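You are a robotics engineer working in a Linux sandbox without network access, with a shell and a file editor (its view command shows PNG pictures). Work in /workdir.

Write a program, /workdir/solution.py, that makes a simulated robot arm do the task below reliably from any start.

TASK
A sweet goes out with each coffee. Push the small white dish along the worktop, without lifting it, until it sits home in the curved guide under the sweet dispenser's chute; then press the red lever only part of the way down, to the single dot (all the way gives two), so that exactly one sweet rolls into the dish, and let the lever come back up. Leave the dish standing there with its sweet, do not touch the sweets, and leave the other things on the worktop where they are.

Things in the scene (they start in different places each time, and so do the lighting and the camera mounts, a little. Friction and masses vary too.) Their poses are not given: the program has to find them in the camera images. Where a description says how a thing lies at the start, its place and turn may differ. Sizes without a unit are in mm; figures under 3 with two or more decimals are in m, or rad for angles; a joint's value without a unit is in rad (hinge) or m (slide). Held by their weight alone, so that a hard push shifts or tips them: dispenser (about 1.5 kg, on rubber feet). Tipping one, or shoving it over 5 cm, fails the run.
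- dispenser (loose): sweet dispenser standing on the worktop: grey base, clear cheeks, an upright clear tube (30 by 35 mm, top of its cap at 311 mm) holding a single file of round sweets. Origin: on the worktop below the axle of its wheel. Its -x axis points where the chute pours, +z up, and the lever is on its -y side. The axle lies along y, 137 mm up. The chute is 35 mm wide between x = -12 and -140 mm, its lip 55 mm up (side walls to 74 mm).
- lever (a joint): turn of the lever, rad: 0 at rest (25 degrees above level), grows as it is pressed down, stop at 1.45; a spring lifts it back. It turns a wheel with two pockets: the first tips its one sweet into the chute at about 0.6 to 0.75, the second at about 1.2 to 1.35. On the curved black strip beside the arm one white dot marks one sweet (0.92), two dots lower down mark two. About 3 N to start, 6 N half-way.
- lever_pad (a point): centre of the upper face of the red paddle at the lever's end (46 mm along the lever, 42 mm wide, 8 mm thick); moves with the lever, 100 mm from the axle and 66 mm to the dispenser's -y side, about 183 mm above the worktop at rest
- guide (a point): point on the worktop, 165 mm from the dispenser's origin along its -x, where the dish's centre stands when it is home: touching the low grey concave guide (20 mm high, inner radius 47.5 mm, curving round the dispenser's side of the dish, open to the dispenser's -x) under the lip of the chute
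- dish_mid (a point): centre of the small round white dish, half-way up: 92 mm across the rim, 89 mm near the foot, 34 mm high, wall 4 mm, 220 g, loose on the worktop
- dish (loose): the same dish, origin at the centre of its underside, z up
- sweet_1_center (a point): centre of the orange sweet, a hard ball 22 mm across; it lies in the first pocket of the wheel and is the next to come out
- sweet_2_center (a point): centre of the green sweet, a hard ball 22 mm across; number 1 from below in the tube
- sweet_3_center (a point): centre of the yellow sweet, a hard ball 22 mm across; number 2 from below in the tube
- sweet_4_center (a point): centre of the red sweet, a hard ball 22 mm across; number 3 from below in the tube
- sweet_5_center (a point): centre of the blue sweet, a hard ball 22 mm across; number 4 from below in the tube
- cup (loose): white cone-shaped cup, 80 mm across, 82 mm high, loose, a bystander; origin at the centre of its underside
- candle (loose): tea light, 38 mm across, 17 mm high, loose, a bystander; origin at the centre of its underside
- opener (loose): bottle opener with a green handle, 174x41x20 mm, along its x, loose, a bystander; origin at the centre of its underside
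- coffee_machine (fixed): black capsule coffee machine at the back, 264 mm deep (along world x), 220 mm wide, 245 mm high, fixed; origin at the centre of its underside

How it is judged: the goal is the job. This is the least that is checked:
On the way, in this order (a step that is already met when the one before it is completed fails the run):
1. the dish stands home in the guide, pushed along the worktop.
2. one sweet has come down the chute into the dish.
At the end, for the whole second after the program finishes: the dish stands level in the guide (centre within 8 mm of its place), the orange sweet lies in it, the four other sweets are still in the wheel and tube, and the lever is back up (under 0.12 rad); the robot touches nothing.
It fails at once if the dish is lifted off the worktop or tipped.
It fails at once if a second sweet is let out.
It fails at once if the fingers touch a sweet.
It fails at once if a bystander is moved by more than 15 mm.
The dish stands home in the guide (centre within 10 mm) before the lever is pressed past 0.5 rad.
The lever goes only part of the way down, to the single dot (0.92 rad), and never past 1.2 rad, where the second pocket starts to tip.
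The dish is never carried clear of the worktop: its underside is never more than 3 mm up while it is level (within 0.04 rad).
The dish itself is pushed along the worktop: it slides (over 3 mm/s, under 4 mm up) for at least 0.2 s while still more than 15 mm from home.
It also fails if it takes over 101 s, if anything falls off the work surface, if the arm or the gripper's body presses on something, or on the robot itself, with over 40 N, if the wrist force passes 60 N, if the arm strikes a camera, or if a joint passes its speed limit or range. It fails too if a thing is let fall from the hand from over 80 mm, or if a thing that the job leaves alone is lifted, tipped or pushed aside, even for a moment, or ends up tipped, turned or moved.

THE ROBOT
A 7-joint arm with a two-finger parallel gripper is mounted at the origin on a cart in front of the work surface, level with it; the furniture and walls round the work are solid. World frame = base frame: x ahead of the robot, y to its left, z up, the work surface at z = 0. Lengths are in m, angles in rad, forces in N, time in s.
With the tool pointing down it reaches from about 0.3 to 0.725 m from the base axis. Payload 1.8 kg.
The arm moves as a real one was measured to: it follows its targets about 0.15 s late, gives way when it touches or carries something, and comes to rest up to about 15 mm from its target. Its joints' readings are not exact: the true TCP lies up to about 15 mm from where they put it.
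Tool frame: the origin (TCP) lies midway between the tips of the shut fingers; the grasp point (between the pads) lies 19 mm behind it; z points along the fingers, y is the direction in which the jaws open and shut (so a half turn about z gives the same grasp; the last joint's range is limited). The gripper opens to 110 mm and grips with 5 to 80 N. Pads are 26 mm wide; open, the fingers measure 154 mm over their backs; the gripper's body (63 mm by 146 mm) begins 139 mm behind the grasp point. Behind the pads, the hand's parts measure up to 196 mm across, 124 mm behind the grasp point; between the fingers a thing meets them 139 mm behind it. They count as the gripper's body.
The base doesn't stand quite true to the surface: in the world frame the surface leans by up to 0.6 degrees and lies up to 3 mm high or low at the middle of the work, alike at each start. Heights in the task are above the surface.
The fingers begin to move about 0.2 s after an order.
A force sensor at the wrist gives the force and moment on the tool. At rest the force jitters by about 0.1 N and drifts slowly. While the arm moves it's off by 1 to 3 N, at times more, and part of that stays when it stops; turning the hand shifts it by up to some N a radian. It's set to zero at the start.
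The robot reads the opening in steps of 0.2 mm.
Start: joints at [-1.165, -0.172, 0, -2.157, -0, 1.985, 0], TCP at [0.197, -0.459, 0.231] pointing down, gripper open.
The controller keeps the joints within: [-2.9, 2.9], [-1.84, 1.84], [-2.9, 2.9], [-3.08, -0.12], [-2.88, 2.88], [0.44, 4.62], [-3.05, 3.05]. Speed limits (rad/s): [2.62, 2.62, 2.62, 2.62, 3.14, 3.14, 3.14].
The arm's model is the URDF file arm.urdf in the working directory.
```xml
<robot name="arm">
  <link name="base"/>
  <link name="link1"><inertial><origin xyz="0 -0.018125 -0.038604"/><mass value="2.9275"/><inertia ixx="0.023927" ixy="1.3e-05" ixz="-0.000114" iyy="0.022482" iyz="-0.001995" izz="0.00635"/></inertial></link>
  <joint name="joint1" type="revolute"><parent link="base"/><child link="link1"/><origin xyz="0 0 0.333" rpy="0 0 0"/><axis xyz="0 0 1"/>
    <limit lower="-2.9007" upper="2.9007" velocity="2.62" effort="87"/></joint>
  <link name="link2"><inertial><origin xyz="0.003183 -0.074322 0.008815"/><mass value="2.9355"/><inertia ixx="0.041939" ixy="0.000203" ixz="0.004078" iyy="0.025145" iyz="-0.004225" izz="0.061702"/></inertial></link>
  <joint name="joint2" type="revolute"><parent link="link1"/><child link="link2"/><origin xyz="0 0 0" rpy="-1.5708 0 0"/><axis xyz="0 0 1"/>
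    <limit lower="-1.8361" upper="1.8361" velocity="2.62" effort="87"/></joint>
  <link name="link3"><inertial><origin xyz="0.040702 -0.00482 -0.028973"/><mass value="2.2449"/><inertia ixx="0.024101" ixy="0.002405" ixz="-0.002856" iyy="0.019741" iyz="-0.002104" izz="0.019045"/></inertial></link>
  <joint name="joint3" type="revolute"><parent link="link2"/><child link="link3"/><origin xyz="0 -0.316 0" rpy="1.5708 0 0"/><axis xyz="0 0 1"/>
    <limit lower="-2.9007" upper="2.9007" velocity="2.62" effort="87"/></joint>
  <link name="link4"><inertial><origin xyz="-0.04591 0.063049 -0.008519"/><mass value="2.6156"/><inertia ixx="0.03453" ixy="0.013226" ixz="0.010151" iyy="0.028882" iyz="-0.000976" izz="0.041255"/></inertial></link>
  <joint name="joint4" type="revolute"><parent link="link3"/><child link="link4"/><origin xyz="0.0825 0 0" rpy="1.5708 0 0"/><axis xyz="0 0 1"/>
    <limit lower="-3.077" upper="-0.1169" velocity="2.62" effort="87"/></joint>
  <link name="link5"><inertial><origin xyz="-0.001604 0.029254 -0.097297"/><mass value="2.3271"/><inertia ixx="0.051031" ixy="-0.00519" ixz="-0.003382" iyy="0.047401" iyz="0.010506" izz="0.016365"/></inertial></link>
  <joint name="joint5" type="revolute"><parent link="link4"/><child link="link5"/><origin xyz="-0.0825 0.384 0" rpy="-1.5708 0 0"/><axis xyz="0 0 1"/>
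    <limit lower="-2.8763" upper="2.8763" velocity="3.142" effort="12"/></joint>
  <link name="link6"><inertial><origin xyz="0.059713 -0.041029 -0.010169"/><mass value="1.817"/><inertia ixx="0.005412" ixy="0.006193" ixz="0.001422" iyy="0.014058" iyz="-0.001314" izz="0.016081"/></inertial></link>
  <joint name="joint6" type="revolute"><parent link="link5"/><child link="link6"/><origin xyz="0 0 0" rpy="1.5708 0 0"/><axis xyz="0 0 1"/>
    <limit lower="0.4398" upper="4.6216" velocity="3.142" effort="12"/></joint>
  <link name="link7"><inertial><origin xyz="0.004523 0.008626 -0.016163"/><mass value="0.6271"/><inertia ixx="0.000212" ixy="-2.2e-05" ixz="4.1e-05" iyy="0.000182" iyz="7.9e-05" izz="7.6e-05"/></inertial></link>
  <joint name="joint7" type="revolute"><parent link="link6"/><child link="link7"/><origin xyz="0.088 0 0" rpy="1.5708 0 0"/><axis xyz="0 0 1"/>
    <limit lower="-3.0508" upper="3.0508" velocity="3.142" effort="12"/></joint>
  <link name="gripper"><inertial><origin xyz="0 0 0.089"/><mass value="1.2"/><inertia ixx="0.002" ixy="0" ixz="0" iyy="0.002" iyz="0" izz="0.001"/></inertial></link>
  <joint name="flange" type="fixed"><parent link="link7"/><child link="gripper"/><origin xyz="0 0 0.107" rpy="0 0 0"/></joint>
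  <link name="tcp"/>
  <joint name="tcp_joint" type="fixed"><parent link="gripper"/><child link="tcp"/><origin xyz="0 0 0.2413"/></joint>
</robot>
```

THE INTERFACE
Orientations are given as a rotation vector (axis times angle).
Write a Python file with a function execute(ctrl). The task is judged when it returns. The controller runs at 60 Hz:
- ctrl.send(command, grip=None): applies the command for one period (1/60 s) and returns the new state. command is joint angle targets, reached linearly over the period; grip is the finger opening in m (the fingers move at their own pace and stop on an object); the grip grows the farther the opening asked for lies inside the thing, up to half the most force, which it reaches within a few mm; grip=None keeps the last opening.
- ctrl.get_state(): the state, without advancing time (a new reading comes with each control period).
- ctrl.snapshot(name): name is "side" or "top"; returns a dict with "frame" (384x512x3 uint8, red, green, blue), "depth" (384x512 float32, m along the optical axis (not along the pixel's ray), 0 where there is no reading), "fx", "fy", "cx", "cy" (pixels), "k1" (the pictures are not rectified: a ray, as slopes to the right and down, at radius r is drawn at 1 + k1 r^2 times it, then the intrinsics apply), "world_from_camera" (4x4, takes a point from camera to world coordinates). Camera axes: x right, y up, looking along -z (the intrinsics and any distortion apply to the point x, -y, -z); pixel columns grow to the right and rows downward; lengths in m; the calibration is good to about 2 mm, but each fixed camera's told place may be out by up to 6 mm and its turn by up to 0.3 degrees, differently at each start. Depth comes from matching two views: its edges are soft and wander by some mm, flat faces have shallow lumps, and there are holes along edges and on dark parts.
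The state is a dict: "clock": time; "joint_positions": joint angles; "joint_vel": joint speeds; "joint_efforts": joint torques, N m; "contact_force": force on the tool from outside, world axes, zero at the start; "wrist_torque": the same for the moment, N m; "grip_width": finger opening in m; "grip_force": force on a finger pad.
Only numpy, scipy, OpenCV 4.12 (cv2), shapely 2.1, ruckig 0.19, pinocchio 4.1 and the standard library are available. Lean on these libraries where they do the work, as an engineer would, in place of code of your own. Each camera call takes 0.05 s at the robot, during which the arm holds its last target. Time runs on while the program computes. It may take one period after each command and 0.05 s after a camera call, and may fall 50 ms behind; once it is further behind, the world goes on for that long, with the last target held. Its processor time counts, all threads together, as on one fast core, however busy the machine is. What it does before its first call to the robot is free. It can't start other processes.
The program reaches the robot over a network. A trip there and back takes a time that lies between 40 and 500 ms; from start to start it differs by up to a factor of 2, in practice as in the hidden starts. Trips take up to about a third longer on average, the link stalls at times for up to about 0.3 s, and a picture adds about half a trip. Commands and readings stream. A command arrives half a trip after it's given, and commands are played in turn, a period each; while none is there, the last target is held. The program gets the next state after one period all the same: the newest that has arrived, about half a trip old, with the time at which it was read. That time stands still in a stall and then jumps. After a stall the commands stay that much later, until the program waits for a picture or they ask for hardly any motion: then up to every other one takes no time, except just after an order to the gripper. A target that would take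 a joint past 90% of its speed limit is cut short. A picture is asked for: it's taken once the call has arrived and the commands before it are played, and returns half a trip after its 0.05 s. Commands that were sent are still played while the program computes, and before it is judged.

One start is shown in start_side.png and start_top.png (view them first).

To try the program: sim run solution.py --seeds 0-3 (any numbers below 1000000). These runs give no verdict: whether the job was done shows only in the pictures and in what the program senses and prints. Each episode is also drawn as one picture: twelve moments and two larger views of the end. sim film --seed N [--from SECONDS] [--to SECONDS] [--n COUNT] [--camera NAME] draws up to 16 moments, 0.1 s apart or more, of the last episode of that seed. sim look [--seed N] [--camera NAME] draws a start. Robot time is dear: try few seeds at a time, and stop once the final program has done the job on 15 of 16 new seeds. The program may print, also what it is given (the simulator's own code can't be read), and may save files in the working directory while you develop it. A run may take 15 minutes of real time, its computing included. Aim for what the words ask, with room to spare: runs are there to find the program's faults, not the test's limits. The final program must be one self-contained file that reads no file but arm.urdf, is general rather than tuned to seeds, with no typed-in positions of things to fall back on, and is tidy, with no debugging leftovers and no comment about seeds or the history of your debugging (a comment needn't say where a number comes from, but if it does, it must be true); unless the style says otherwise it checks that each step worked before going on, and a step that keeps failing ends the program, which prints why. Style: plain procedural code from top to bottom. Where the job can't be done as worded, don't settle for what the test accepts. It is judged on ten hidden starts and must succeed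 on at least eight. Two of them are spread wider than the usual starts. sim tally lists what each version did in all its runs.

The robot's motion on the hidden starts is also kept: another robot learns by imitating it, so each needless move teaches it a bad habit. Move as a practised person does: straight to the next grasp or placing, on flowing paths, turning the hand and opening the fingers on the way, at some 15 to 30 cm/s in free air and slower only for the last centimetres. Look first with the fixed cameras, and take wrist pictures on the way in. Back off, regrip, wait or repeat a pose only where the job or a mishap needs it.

View /workdir/start_side.png

View /workdir/start_top.png

```bash
cd /workdir; ls -la; sim --help; sim run --help; sim look --help; sim film --help; nproc; python -V; python -c "import matplotlib"
```

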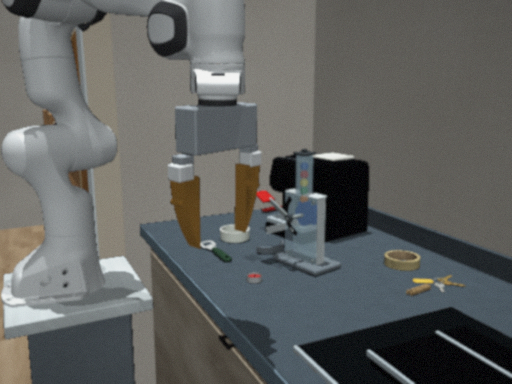

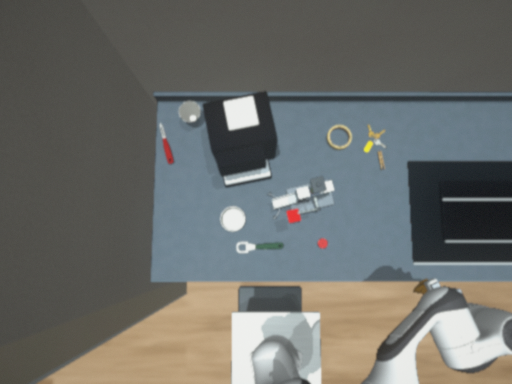

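```text
total 560
drwxr-xr-x  3 agent agent   4096 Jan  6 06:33 .
drwxr-xr-x 23 root  root    4096 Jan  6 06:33 ..
-rw-r--r--  1 agent agent   3548 Jan  1  1970 arm.urdf
drwxr-xr-x  2 agent agent   4096 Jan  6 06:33 pics
-rw-r--r--  1 agent agent 318485 Jan  1  1970 start_side.png
-rw-r--r--  1 agent agent 234807 Jan  1  1970 start_top.png
usage: sim [-h] {run,look,film,tally} ...

positional arguments:
  {run,look,film,tally}

options:
  -h, --help            show this help message and exit
usage: sim run [-h] [--seeds SEEDS] [--film] program

positional arguments:
  program

options:
  -h, --help     show this help message and exit
  --seeds SEEDS
  --film
usage: sim look [-h] [--seed SEED] [--camera CAMERA]

options:
  -h, --help       show this help message and exit
  --seed SEED
  --camera CAMERA
usage: sim film [-h] [--seed SEED] [--from START] [--to STOP] [--n N]
                [--camera CAMERA]

options:
  -h, --help       show this help message and exit
  --seed SEED
  --from START
  --to STOP
  --n N
  --camera CAMERA
4
Python 3.13.15
Traceback (most recent call last):
  File "<string>", line 1, in <module>
    import matplotlib
ModuleNotFoundError: No module named 'matplotlib'
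```

```bash
cd /workdir; ls pics; for s in 0 1 2; do sim look --seed $s; done; sim look --seed 0 --camera wrist; ls pics; sim tally; cat arm.urdf | head -5
```

```text
picture: /workdir/pics/look_1.png
picture: /workdir/pics/look_2.png
picture: /workdir/pics/look_3.png
look_1.png
look_2.png
look_3.png
no runs yet
<robot name="arm">
  <link name="base"/>
  <link name="link1"><inertial><origin xyz="0 -0.018125 -0.038604"/><mass value="2.9275"/><inertia ixx="0.023927" ixy="1.3e-05" ixz="-0.000114" iyy="0.022482" iyz="-0.001995" izz="0.00635"/></inertial></link>
  <joint name="joint1" type="revolute"><parent link="base"/><child link="link1"/><origin xyz="0 0 0.333" rpy="0 0 0"/><axis xyz="0 0 1"/>
    <limit lower="-2.9007" upper="2.9007" velocity="2.62" effort="87"/></joint>
refused: cameras: side, top
```

View /workdir/pics/look_1.png

View /workdir/pics/look_2.png

View /workdir/pics/look_3.png

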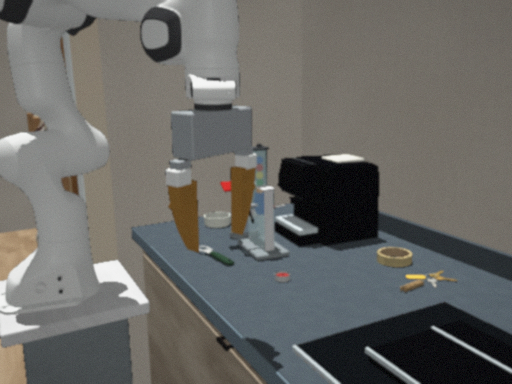

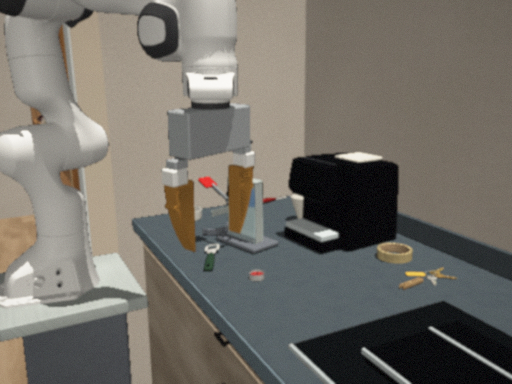

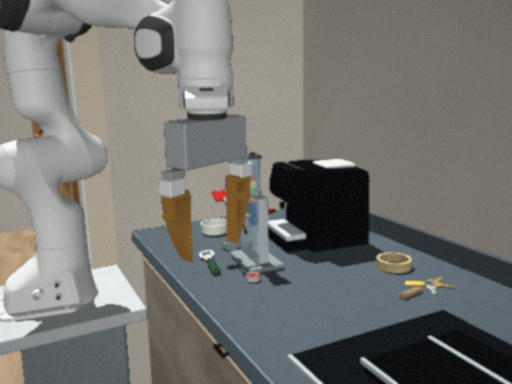

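```bash
cd /workdir; mkdir -p data dev; cat > dev/cap.py <<'E'
import numpy as np, pickle, os, time
def execute(ctrl):
    s=ctrl.get_state(); print(s)
    out={'state':s}
    for n in ('top','side'):
        out[n]=[]
        for i in range(3):
            out[n].append(ctrl.snapshot(n)); print(n,ctrl.get_state()['clock'])
    fn='/workdir/data/cap_%d.pkl'%(time.time_ns()//1000)
    pickle.dump(out,open(fn,'wb')); print(fn)
    for n in ('top','side'): print({k:v for k,v in out[n][0].items() if k not in('frame','depth')})
E
time sim run dev/cap.py --seeds 0-3; ls data pics
```

```text
seed 0: ran (3.81 s)
  peaks (forces smoothed over 0.04 s; joint_speed as a share of its limit): {'wrist_N': 0.1, 'joint_speed': 0.0}
  printed:
    {'clock': 0.0, 'joint_positions': array([-1.16500688e+00, -1.67670447e-01,  1.22874017e-05, -2.15610003e+00,
            1.42790455e-07,  1.98536857e+00,  1.25141999e-05]), 'joint_vel': array([-0.00138781, -0.00064362, -0.00151794,  0.00033699,  0.00037263,
            0.00271289,  0.00075253]), 'joint_efforts': array([  0.03615312, -28.32758587,  -0.10848929,  25.47707562,
             0.73805627,   2.66221371,  -0.04887862]), 'contact_force': array([0., 0., 0.]), 'wrist_torque': array([-0.00293435, -0.00189805, -0.00441373]), 'grip_force': 0.0, 'grip_width': 0.11046600000000001}
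    top 0.2667
    top 0.7167
    top 1.125
    side 1.5583
    side 1.95
    side 2.3583
    /workdir/data/cap_1799217284567523.pkl
    {'fx': 394.5625302176296, 'fy': 394.5625302176296, 'cx': 259.5325047699521, 'cy': 193.18587123610794, 'k1': -0.0009487610236006768, 'world_from_camera': array([[ 0.00261423,  0.98836564, -0.15207407,  0.37648725],
           [-0.99994921,  0.00406391,  0.00922271,  0.09157659],
           [ 0.00973343,  0.15204224,  0.98832607,  1.47039315],
           [ 0.        ,  0.        ,  0.        ,  1.        ]])}
    {'fx': 515.2844345189603, 'fy': 515.2844345189603, 'cx': 263.72558173389876, 'cy': 188.13820449751907, 'k1': 0.06163761308722408, 'world_from_camera': array([[ 0.88276298,  0.1191475 , -0.45445945, -0.12744711],
           [-0.46948499,  0.18726593, -0.86285301, -1.25327652],
           [-0.01770201,  0.97505658,  0.2212494 ,  0.50788037],
           [ 0.        ,  0.        ,  0.        ,  1.        ]])}
seed 1: ran (3.94 s)
  peaks (forces smoothed over 0.04 s; joint_speed as a share of its limit): {'wrist_N': 0.1, 'joint_speed': 0.0}
  printed:
    {'clock': 0.0, 'joint_positions': array([-1.16499884e+00, -1.67663078e-01,  1.07468622e-06, -2.15610804e+00,
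            2.41403643e-06,  1.98538984e+00, -3.37776063e-06]), 'joint_vel': array([-0.0011749 , -0.00010291,  0.00125985,  0.00159654,  0.00055539,
            0.00160774,  0.00116966]), 'joint_efforts': array([  0.03756561, -28.31707556,  -0.10343659,  25.48958698,
             0.74741872,   2.66625041,  -0.04904318]), 'contact_force': array([0., 0., 0.]), 'wrist_torque': array([ 0.00435552, -0.00996522,  0.00294831]), 'grip_force': 0.0, 'grip_width': 0.11046600000000001}
    top 0.3083
    top 0.675
    top 1.0667
    side 1.6083
    side 2.0583
    side 2.5167
    /workdir/data/cap_1799217284864953.pkl
    {'fx': 394.5625302176296, 'fy': 394.5625302176296, 'cx': 259.5325047699521, 'cy': 193.18587123610794, 'k1': -0.0009487610236006768, 'world_from_camera': array([[-0.01918361,  0.99162439, -0.12772262,  0.37627109],
           [-0.99974631, -0.01751706,  0.01415882,  0.08085216],
           [ 0.01180291,  0.12796184,  0.99170886,  1.46599057],
           [ 0.        ,  0.        ,  0.        ,  1.        ]])}
    {'fx': 515.2844345189603, 'fy': 515.2844345189603, 'cx': 263.72558173389876, 'cy': 188.13820449751907, 'k1': 0.06163761308722408, 'world_from_camera': array([[ 0.88679735,  0.11993158, -0.44632597, -0.10990453],
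           [-0.46212898,  0.21920211, -0.85929462, -1.24810825],
           [-0.00522096,  0.96828036,  0.24981171,  0.53107432],
           [ 0.        ,  0.        ,  0.        ,  1.        ]])}
seed 2: ran (3.4 s)
  peaks (forces smoothed over 0.04 s; joint_speed as a share of its limit): {'wrist_N': 0.1, 'joint_speed': 0.0}
  printed:
    {'clock': 0.0, 'joint_positions': array([-1.16498801e+00, -1.67662803e-01,  6.24579085e-06, -2.15610078e+00,
           -6.33346312e-06,  1.98539629e+00,  1.98052389e-06]), 'joint_vel': array([ 0.00097576,  0.000478  ,  0.00056039, -0.00072445,  0.00037565,
            0.00086484,  0.0007196 ]), 'joint_efforts': array([  0.03596351, -28.32672283,  -0.11914509,  25.47696098,
             0.74093568,   2.66292703,  -0.06024719]), 'contact_force': array([0., 0., 0.]), 'wrist_torque': array([ 0.00109692,  0.00572271, -0.0031168 ]), 'grip_force': 0.0, 'grip_width': 0.11046600000000001}
    top 0.2833
    top 0.6167
    top 0.9583
    side 1.325
    side 1.6333
    side 2.0
    /workdir/data/cap_1799217285029459.pkl
    {'fx': 394.5625302176296, 'fy': 394.5625302176296, 'cx': 259.5325047699521, 'cy': 193.18587123610794, 'k1': -0.0009487610236006768, 'world_from_camera': array([[-2.91584008e-02,  9.88551472e-01, -1.48039775e-01,
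             3.62493541e-01],
           [-9.99574707e-01, -2.87717023e-02,  4.75339334e-03,
             7.35475774e-02],
           [ 4.39617650e-04,  1.48115416e-01,  9.88969985e-01,
             1.49489245e+00],
           [ 0.00000000e+00,  0.00000000e+00,  0.00000000e+00,
             1.00000000e+00]])}
    {'fx': 515.2844345189603, 'fy': 515.2844345189603, 'cx': 263.72558173389876, 'cy': 188.13820449751907, 'k1': 0.06163761308722408, 'world_from_camera': array([[ 0.8892471 ,  0.11212915, -0.44347113, -0.10481709],
           [-0.4572292 ,  0.18936838, -0.86895402, -1.25319813],
           [-0.01345566,  0.97548279,  0.219664  ,  0.52620872],
           [ 0.        ,  0.        ,  0.        ,  1.        ]])}
seed 3: ran (4.94 s)
  peaks (forces smoothed over 0.04 s; joint_speed as a share of its limit): {'wrist_N': 0.1, 'joint_speed': 0.0}
  printed:
    {'clock': 0.0, 'joint_positions': array([-1.16499581e+00, -1.67664250e-01, -1.78467160e-06, -2.15610170e+00,
            1.32352367e-05,  1.98538560e+00,  4.51581463e-06]), 'joint_vel': array([ 0.00021577,  0.00076535, -0.00059946, -0.00038545, -0.00032973,
           -0.0003833 ,  0.00052973]), 'joint_efforts': array([  0.04663422, -28.32223457,  -0.11365777,  25.4673624 ,
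             0.74066243,   2.66902748,  -0.04684963]), 'contact_force': array([0., 0., 0.]), 'wrist_torque': array([-0.00289879, -0.00402983, -0.00616232]), 'grip_force': 0.0, 'grip_width': 0.11046600000000001}
    top 0.4333
    top 0.975
    top 1.625
    side 2.275
    side 2.8417
    side 3.4667
    /workdir/data/cap_1799217285952556.pkl
    {'fx': 394.5625302176296, 'fy': 394.5625302176296, 'cx': 259.5325047699521, 'cy': 193.18587123610794, 'k1': -0.0009487610236006768, 'world_from_camera': array([[-0.01240733,  0.99076667, -0.13500909,  0.37775253],
           [-0.9999178 , -0.01185703,  0.00487937,  0.07308286],
           [ 0.00323351,  0.13505853,  0.99083235,  1.48983888],
           [ 0.        ,  0.        ,  0.        ,  1.        ]])}
    {'fx': 515.2844345189603, 'fy': 515.2844345189603, 'cx': 263.72558173389876, 'cy': 188.13820449751907, 'k1': 0.06163761308722408, 'world_from_camera': array([[ 0.8880392 ,  0.07907905, -0.45291597, -0.1278588 ],
           [-0.45843584,  0.22722672, -0.85918834, -1.2556801 ],
           [ 0.03497081,  0.97062584,  0.23803891,  0.52288457],
           [ 0.        ,  0.        ,  0.        ,  1.        ]])}
4 run
data:
cap_1799217284567523.pkl
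cap_1799217284864953.pkl
cap_1799217285029459.pkl
cap_1799217285952556.pkl

pics:
look_1.png
look_2.png
look_3.png

real	0m12.128s
user	0m0.030s
sys	0m0.004s
```

```bash
cd /workdir; cat > dev/v.py <<'E'
import numpy as np, pickle, glob, cv2, sys
fs=sorted(glob.glob('data/cap_*.pkl'))
rows=[];rows2=[]
for f in fs[:4]:
    d=pickle.load(open(f,'rb'))
    t=d['top'][0]
    im=t['frame'][150:270,190:350,::-1]
    dp=t['depth']; T=t['world_from_camera']
    v,u=np.mgrid[:384,:512]
    P=np.stack([(u-t['cx'])/t['fx']*dp,-(v-t['cy'])/t['fy']*dp,-dp],-1)@T[:3,:3].T+T[:3,3]
    z=P[150:270,190:350,2]
    c=cv2.applyColorMap(np.clip((z+.02)/.22*255,0,255).astype(np.uint8),cv2.COLORMAP_TURBO); c[dp[150:270,190:350]==0]=0
    rows.append(np.hstack([cv2.resize(im,None,fx=5,fy=5,interpolation=cv2.INTER_CUBIC),cv2.resize(c,None,fx=5,fy=5,interpolation=cv2.INTER_NEAREST)]))
    t=d['side'][0]
    sl=np.s_[130:300,150:350]
    im=t['frame'][sl][...,::-1]
    dp=t['depth']
    c=cv2.applyColorMap(np.clip((dp[sl]-1.1)/.8*255,0,255).astype(np.uint8),cv2.COLORMAP_TURBO); c[dp[sl]==0]=0
    rows2.append(np.hstack([cv2.resize(im,None,fx=4,fy=4,interpolation=cv2.INTER_CUBIC),cv2.resize(c,None,fx=4,fy=4,interpolation=cv2.INTER_NEAREST)]))
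cv2.imwrite('pics/a.png',np.vstack(rows[:2]));cv2.imwrite('pics/b.png',np.vstack(rows[2:]));cv2.imwrite('pics/c.png',np.vstack(rows2[:2]));cv2.imwrite('pics/d.png',np.vstack(rows2[2:]))
E
python dev/v.py
```

View /workdir/pics/a.png

View /workdir/pics/b.png

View /workdir/pics/c.png

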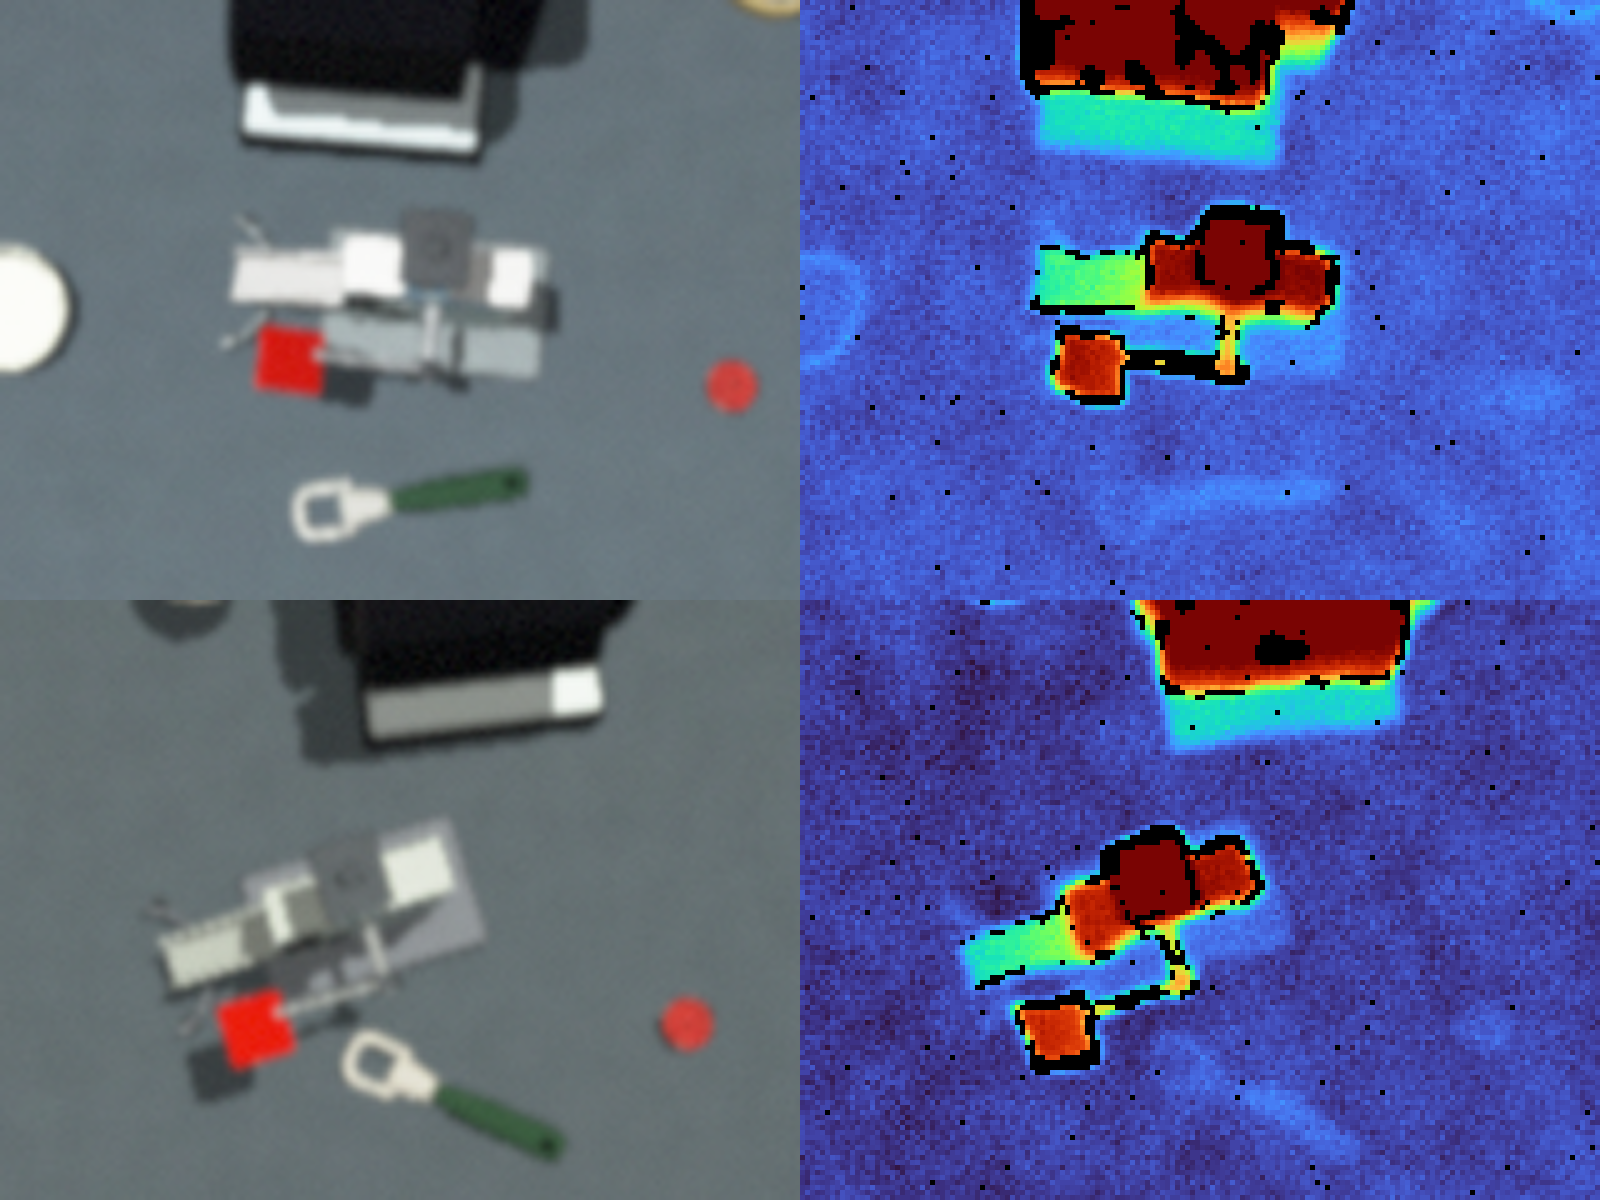

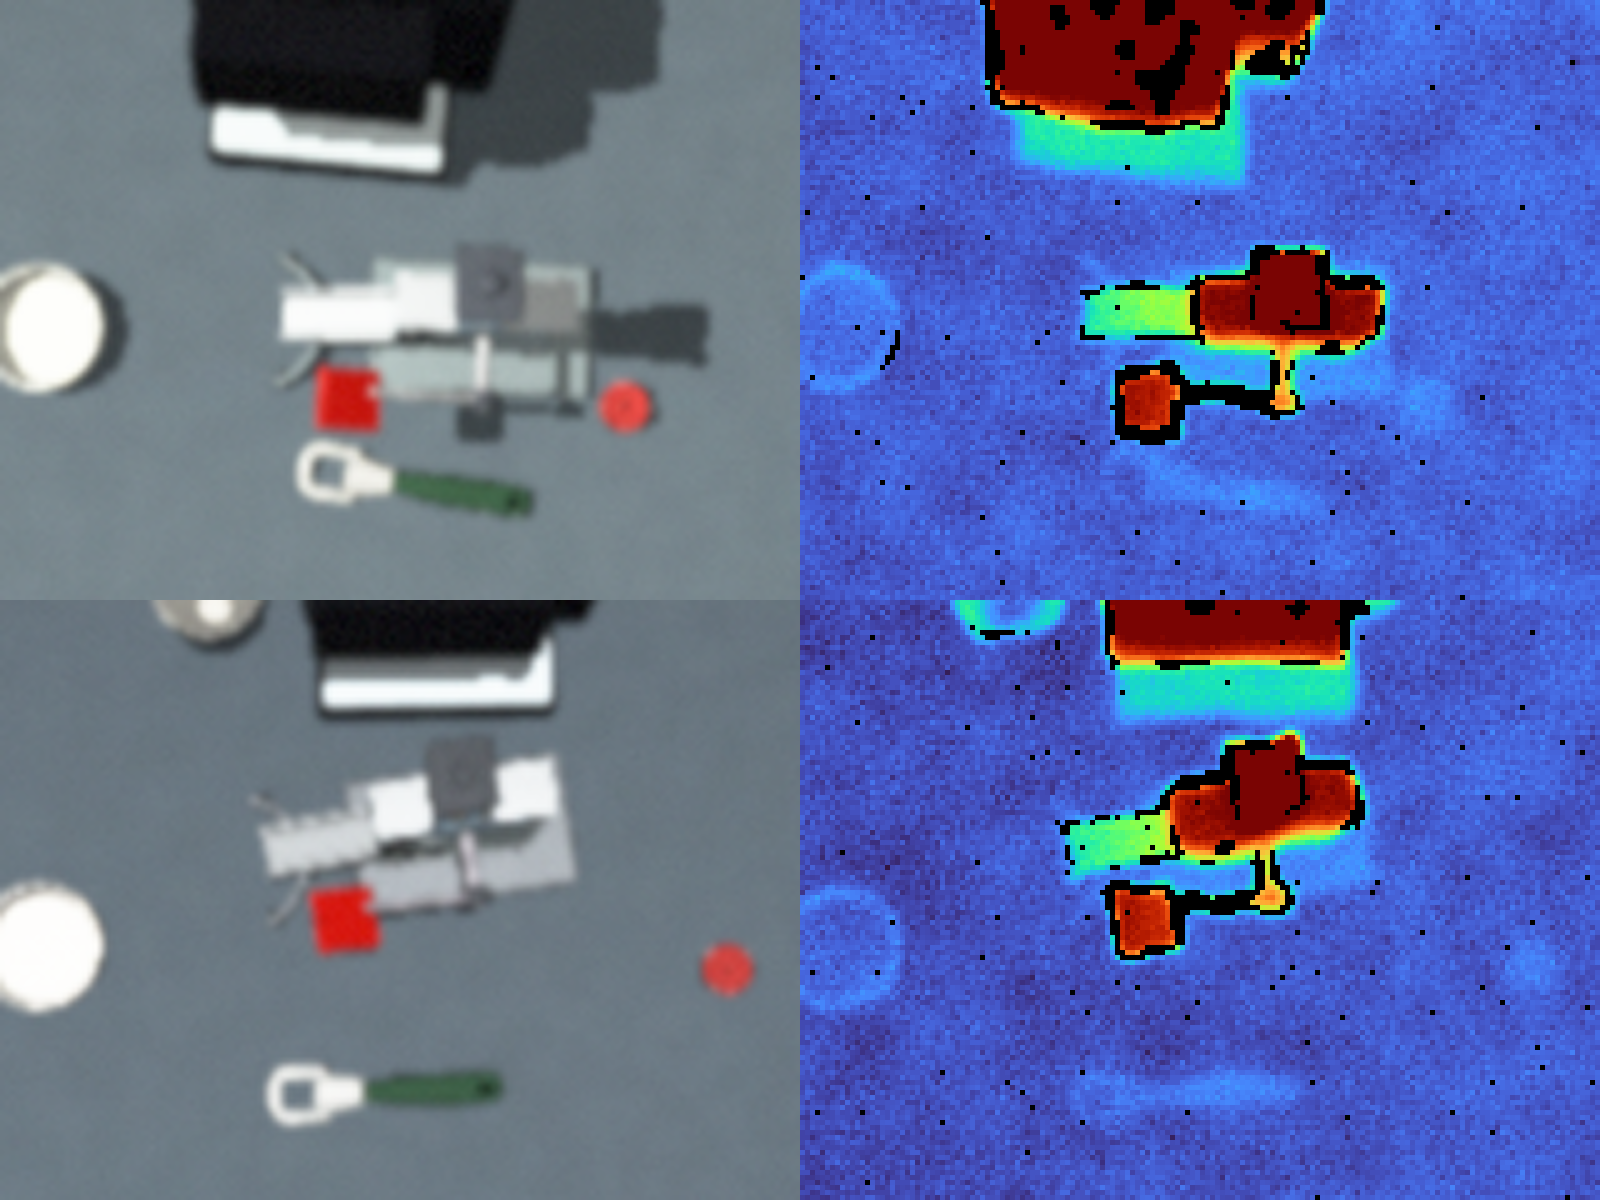

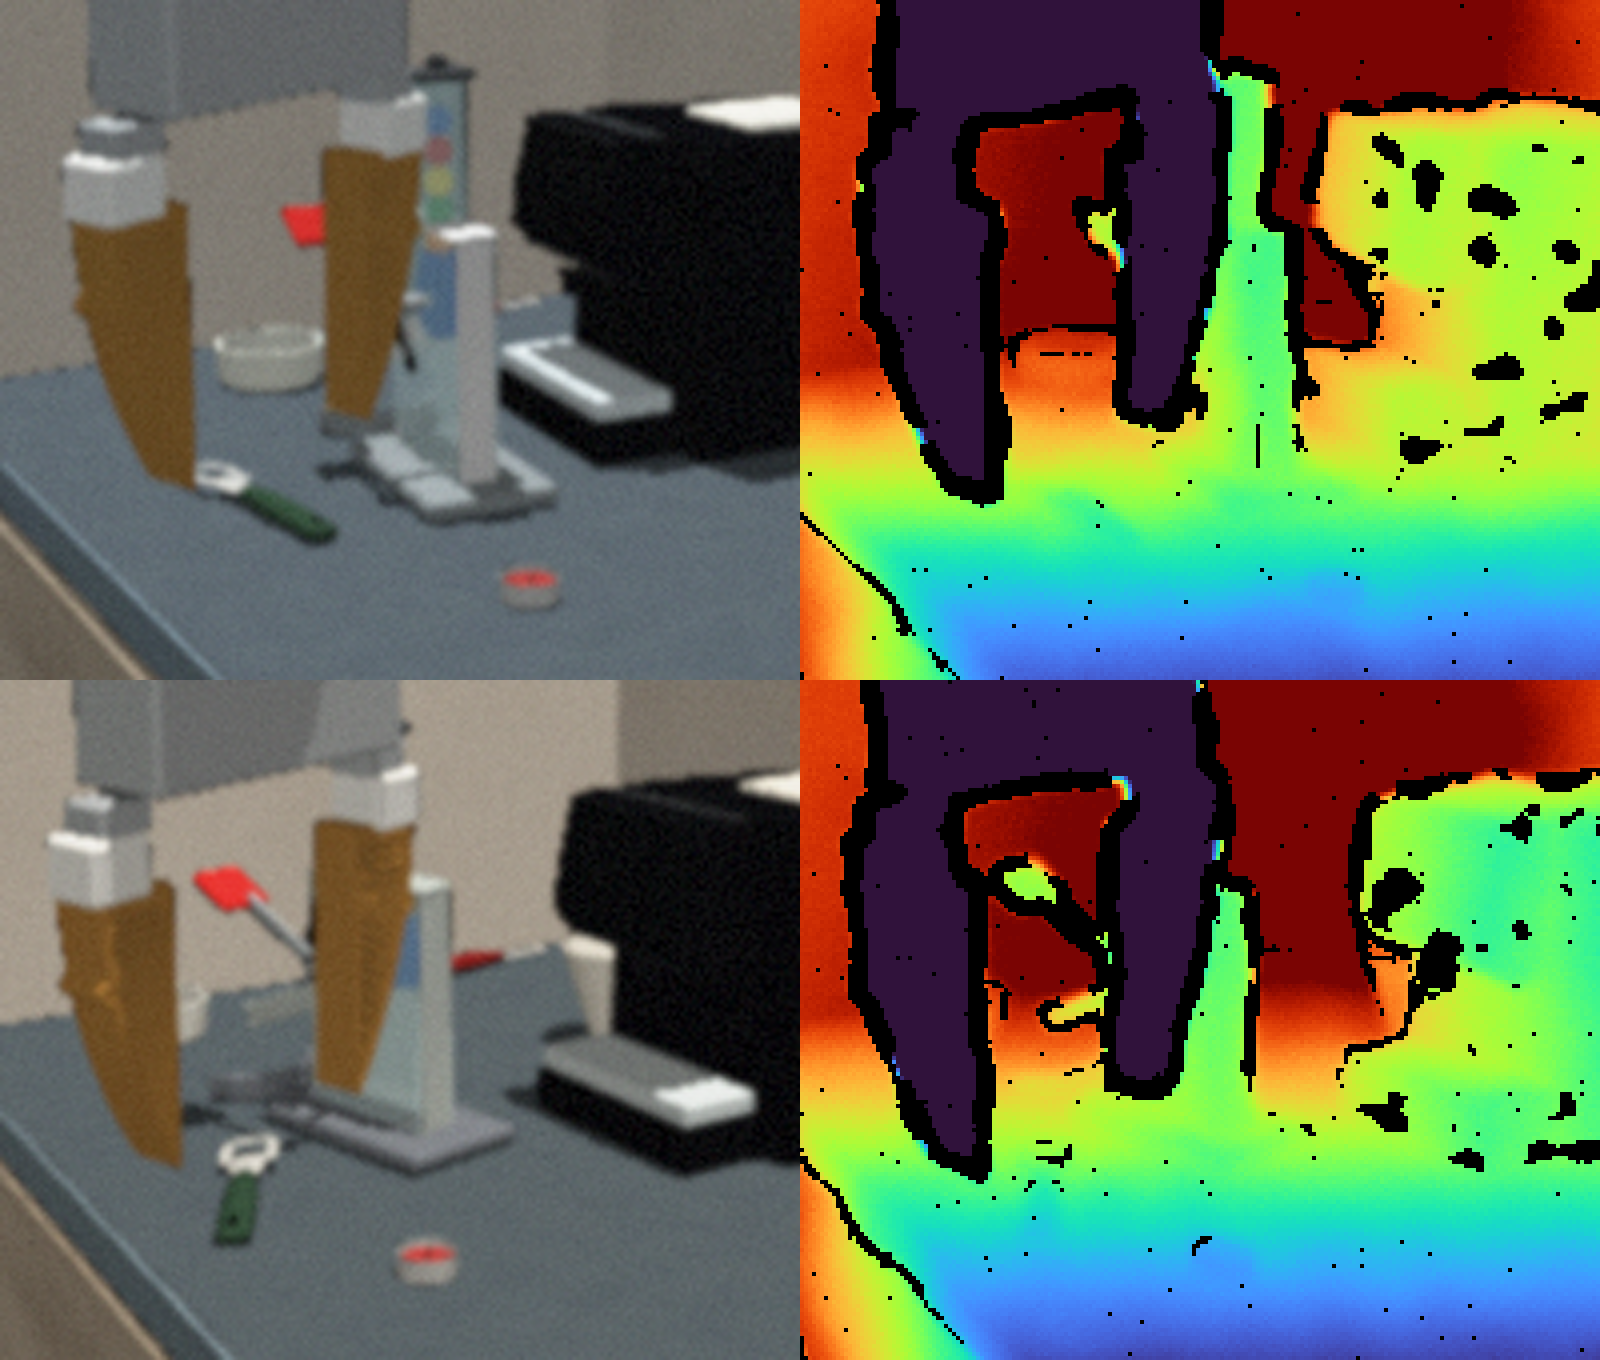

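```bash
cd /workdir; for s in $(seq 0 29); do sim look --seed $s --camera top; done | tail -1; python - <<'E'
import cv2,numpy as np
ims=[]
for i in range(30):
    im=cv2.imread(f'pics/look_{i+4}.png')
    c=cv2.resize(im[90:300,140:380],None,fx=1.4,fy=1.4,interpolation=cv2.INTER_CUBIC)
    cv2.putText(c,str(i),(5,20),0,.7,(0,255,255),2);ims.append(c)
cv2.imwrite('pics/a.png',np.vstack([np.hstack(ims[i*6:i*6+6]) for i in range(5)]))
E
```

View /workdir/pics/a.png

```text
picture: /workdir/pics/look_34.png
[ WARN:0@0.013] global loadsave.cpp:275 findDecoder imread_('pics/look_4.png'): can't open/read file: check file path/integrity
Traceback (most recent call last):
  File "<stdin>", line 5, in <module>
TypeError: 'NoneType' object is not subscriptable
```

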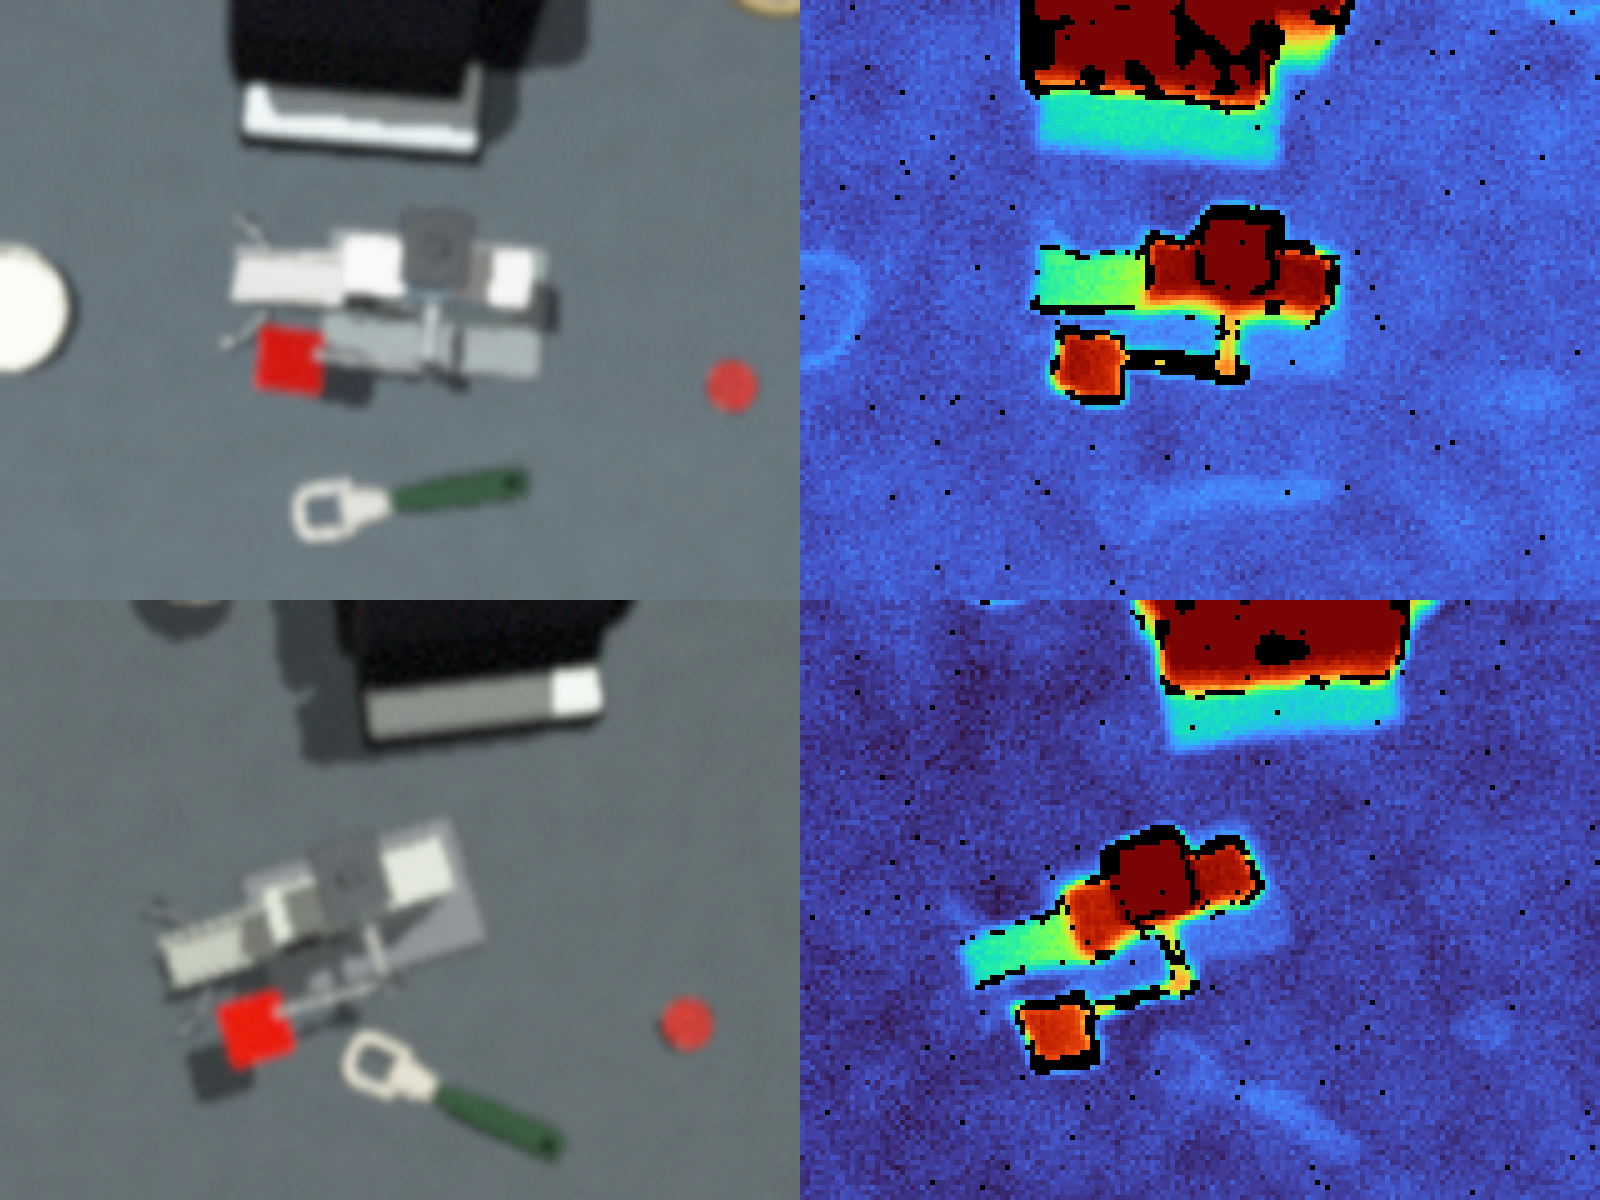

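```bash
cd /workdir; python - <<'E'
import cv2,numpy as np
ims=[]
for i in range(30):
    im=cv2.imread(f'pics/look_{i+5}.png')
    c=cv2.resize(im[90:300,140:380],None,fx=1.4,fy=1.4,interpolation=cv2.INTER_CUBIC)
    cv2.putText(c,str(i),(5,20),0,.7,(0,255,255),2);ims.append(c)
cv2.imwrite('pics/a.png',np.vstack([np.hstack(ims[i*6:i*6+6]) for i in range(5)]))
E
```

View /workdir/pics/a.png

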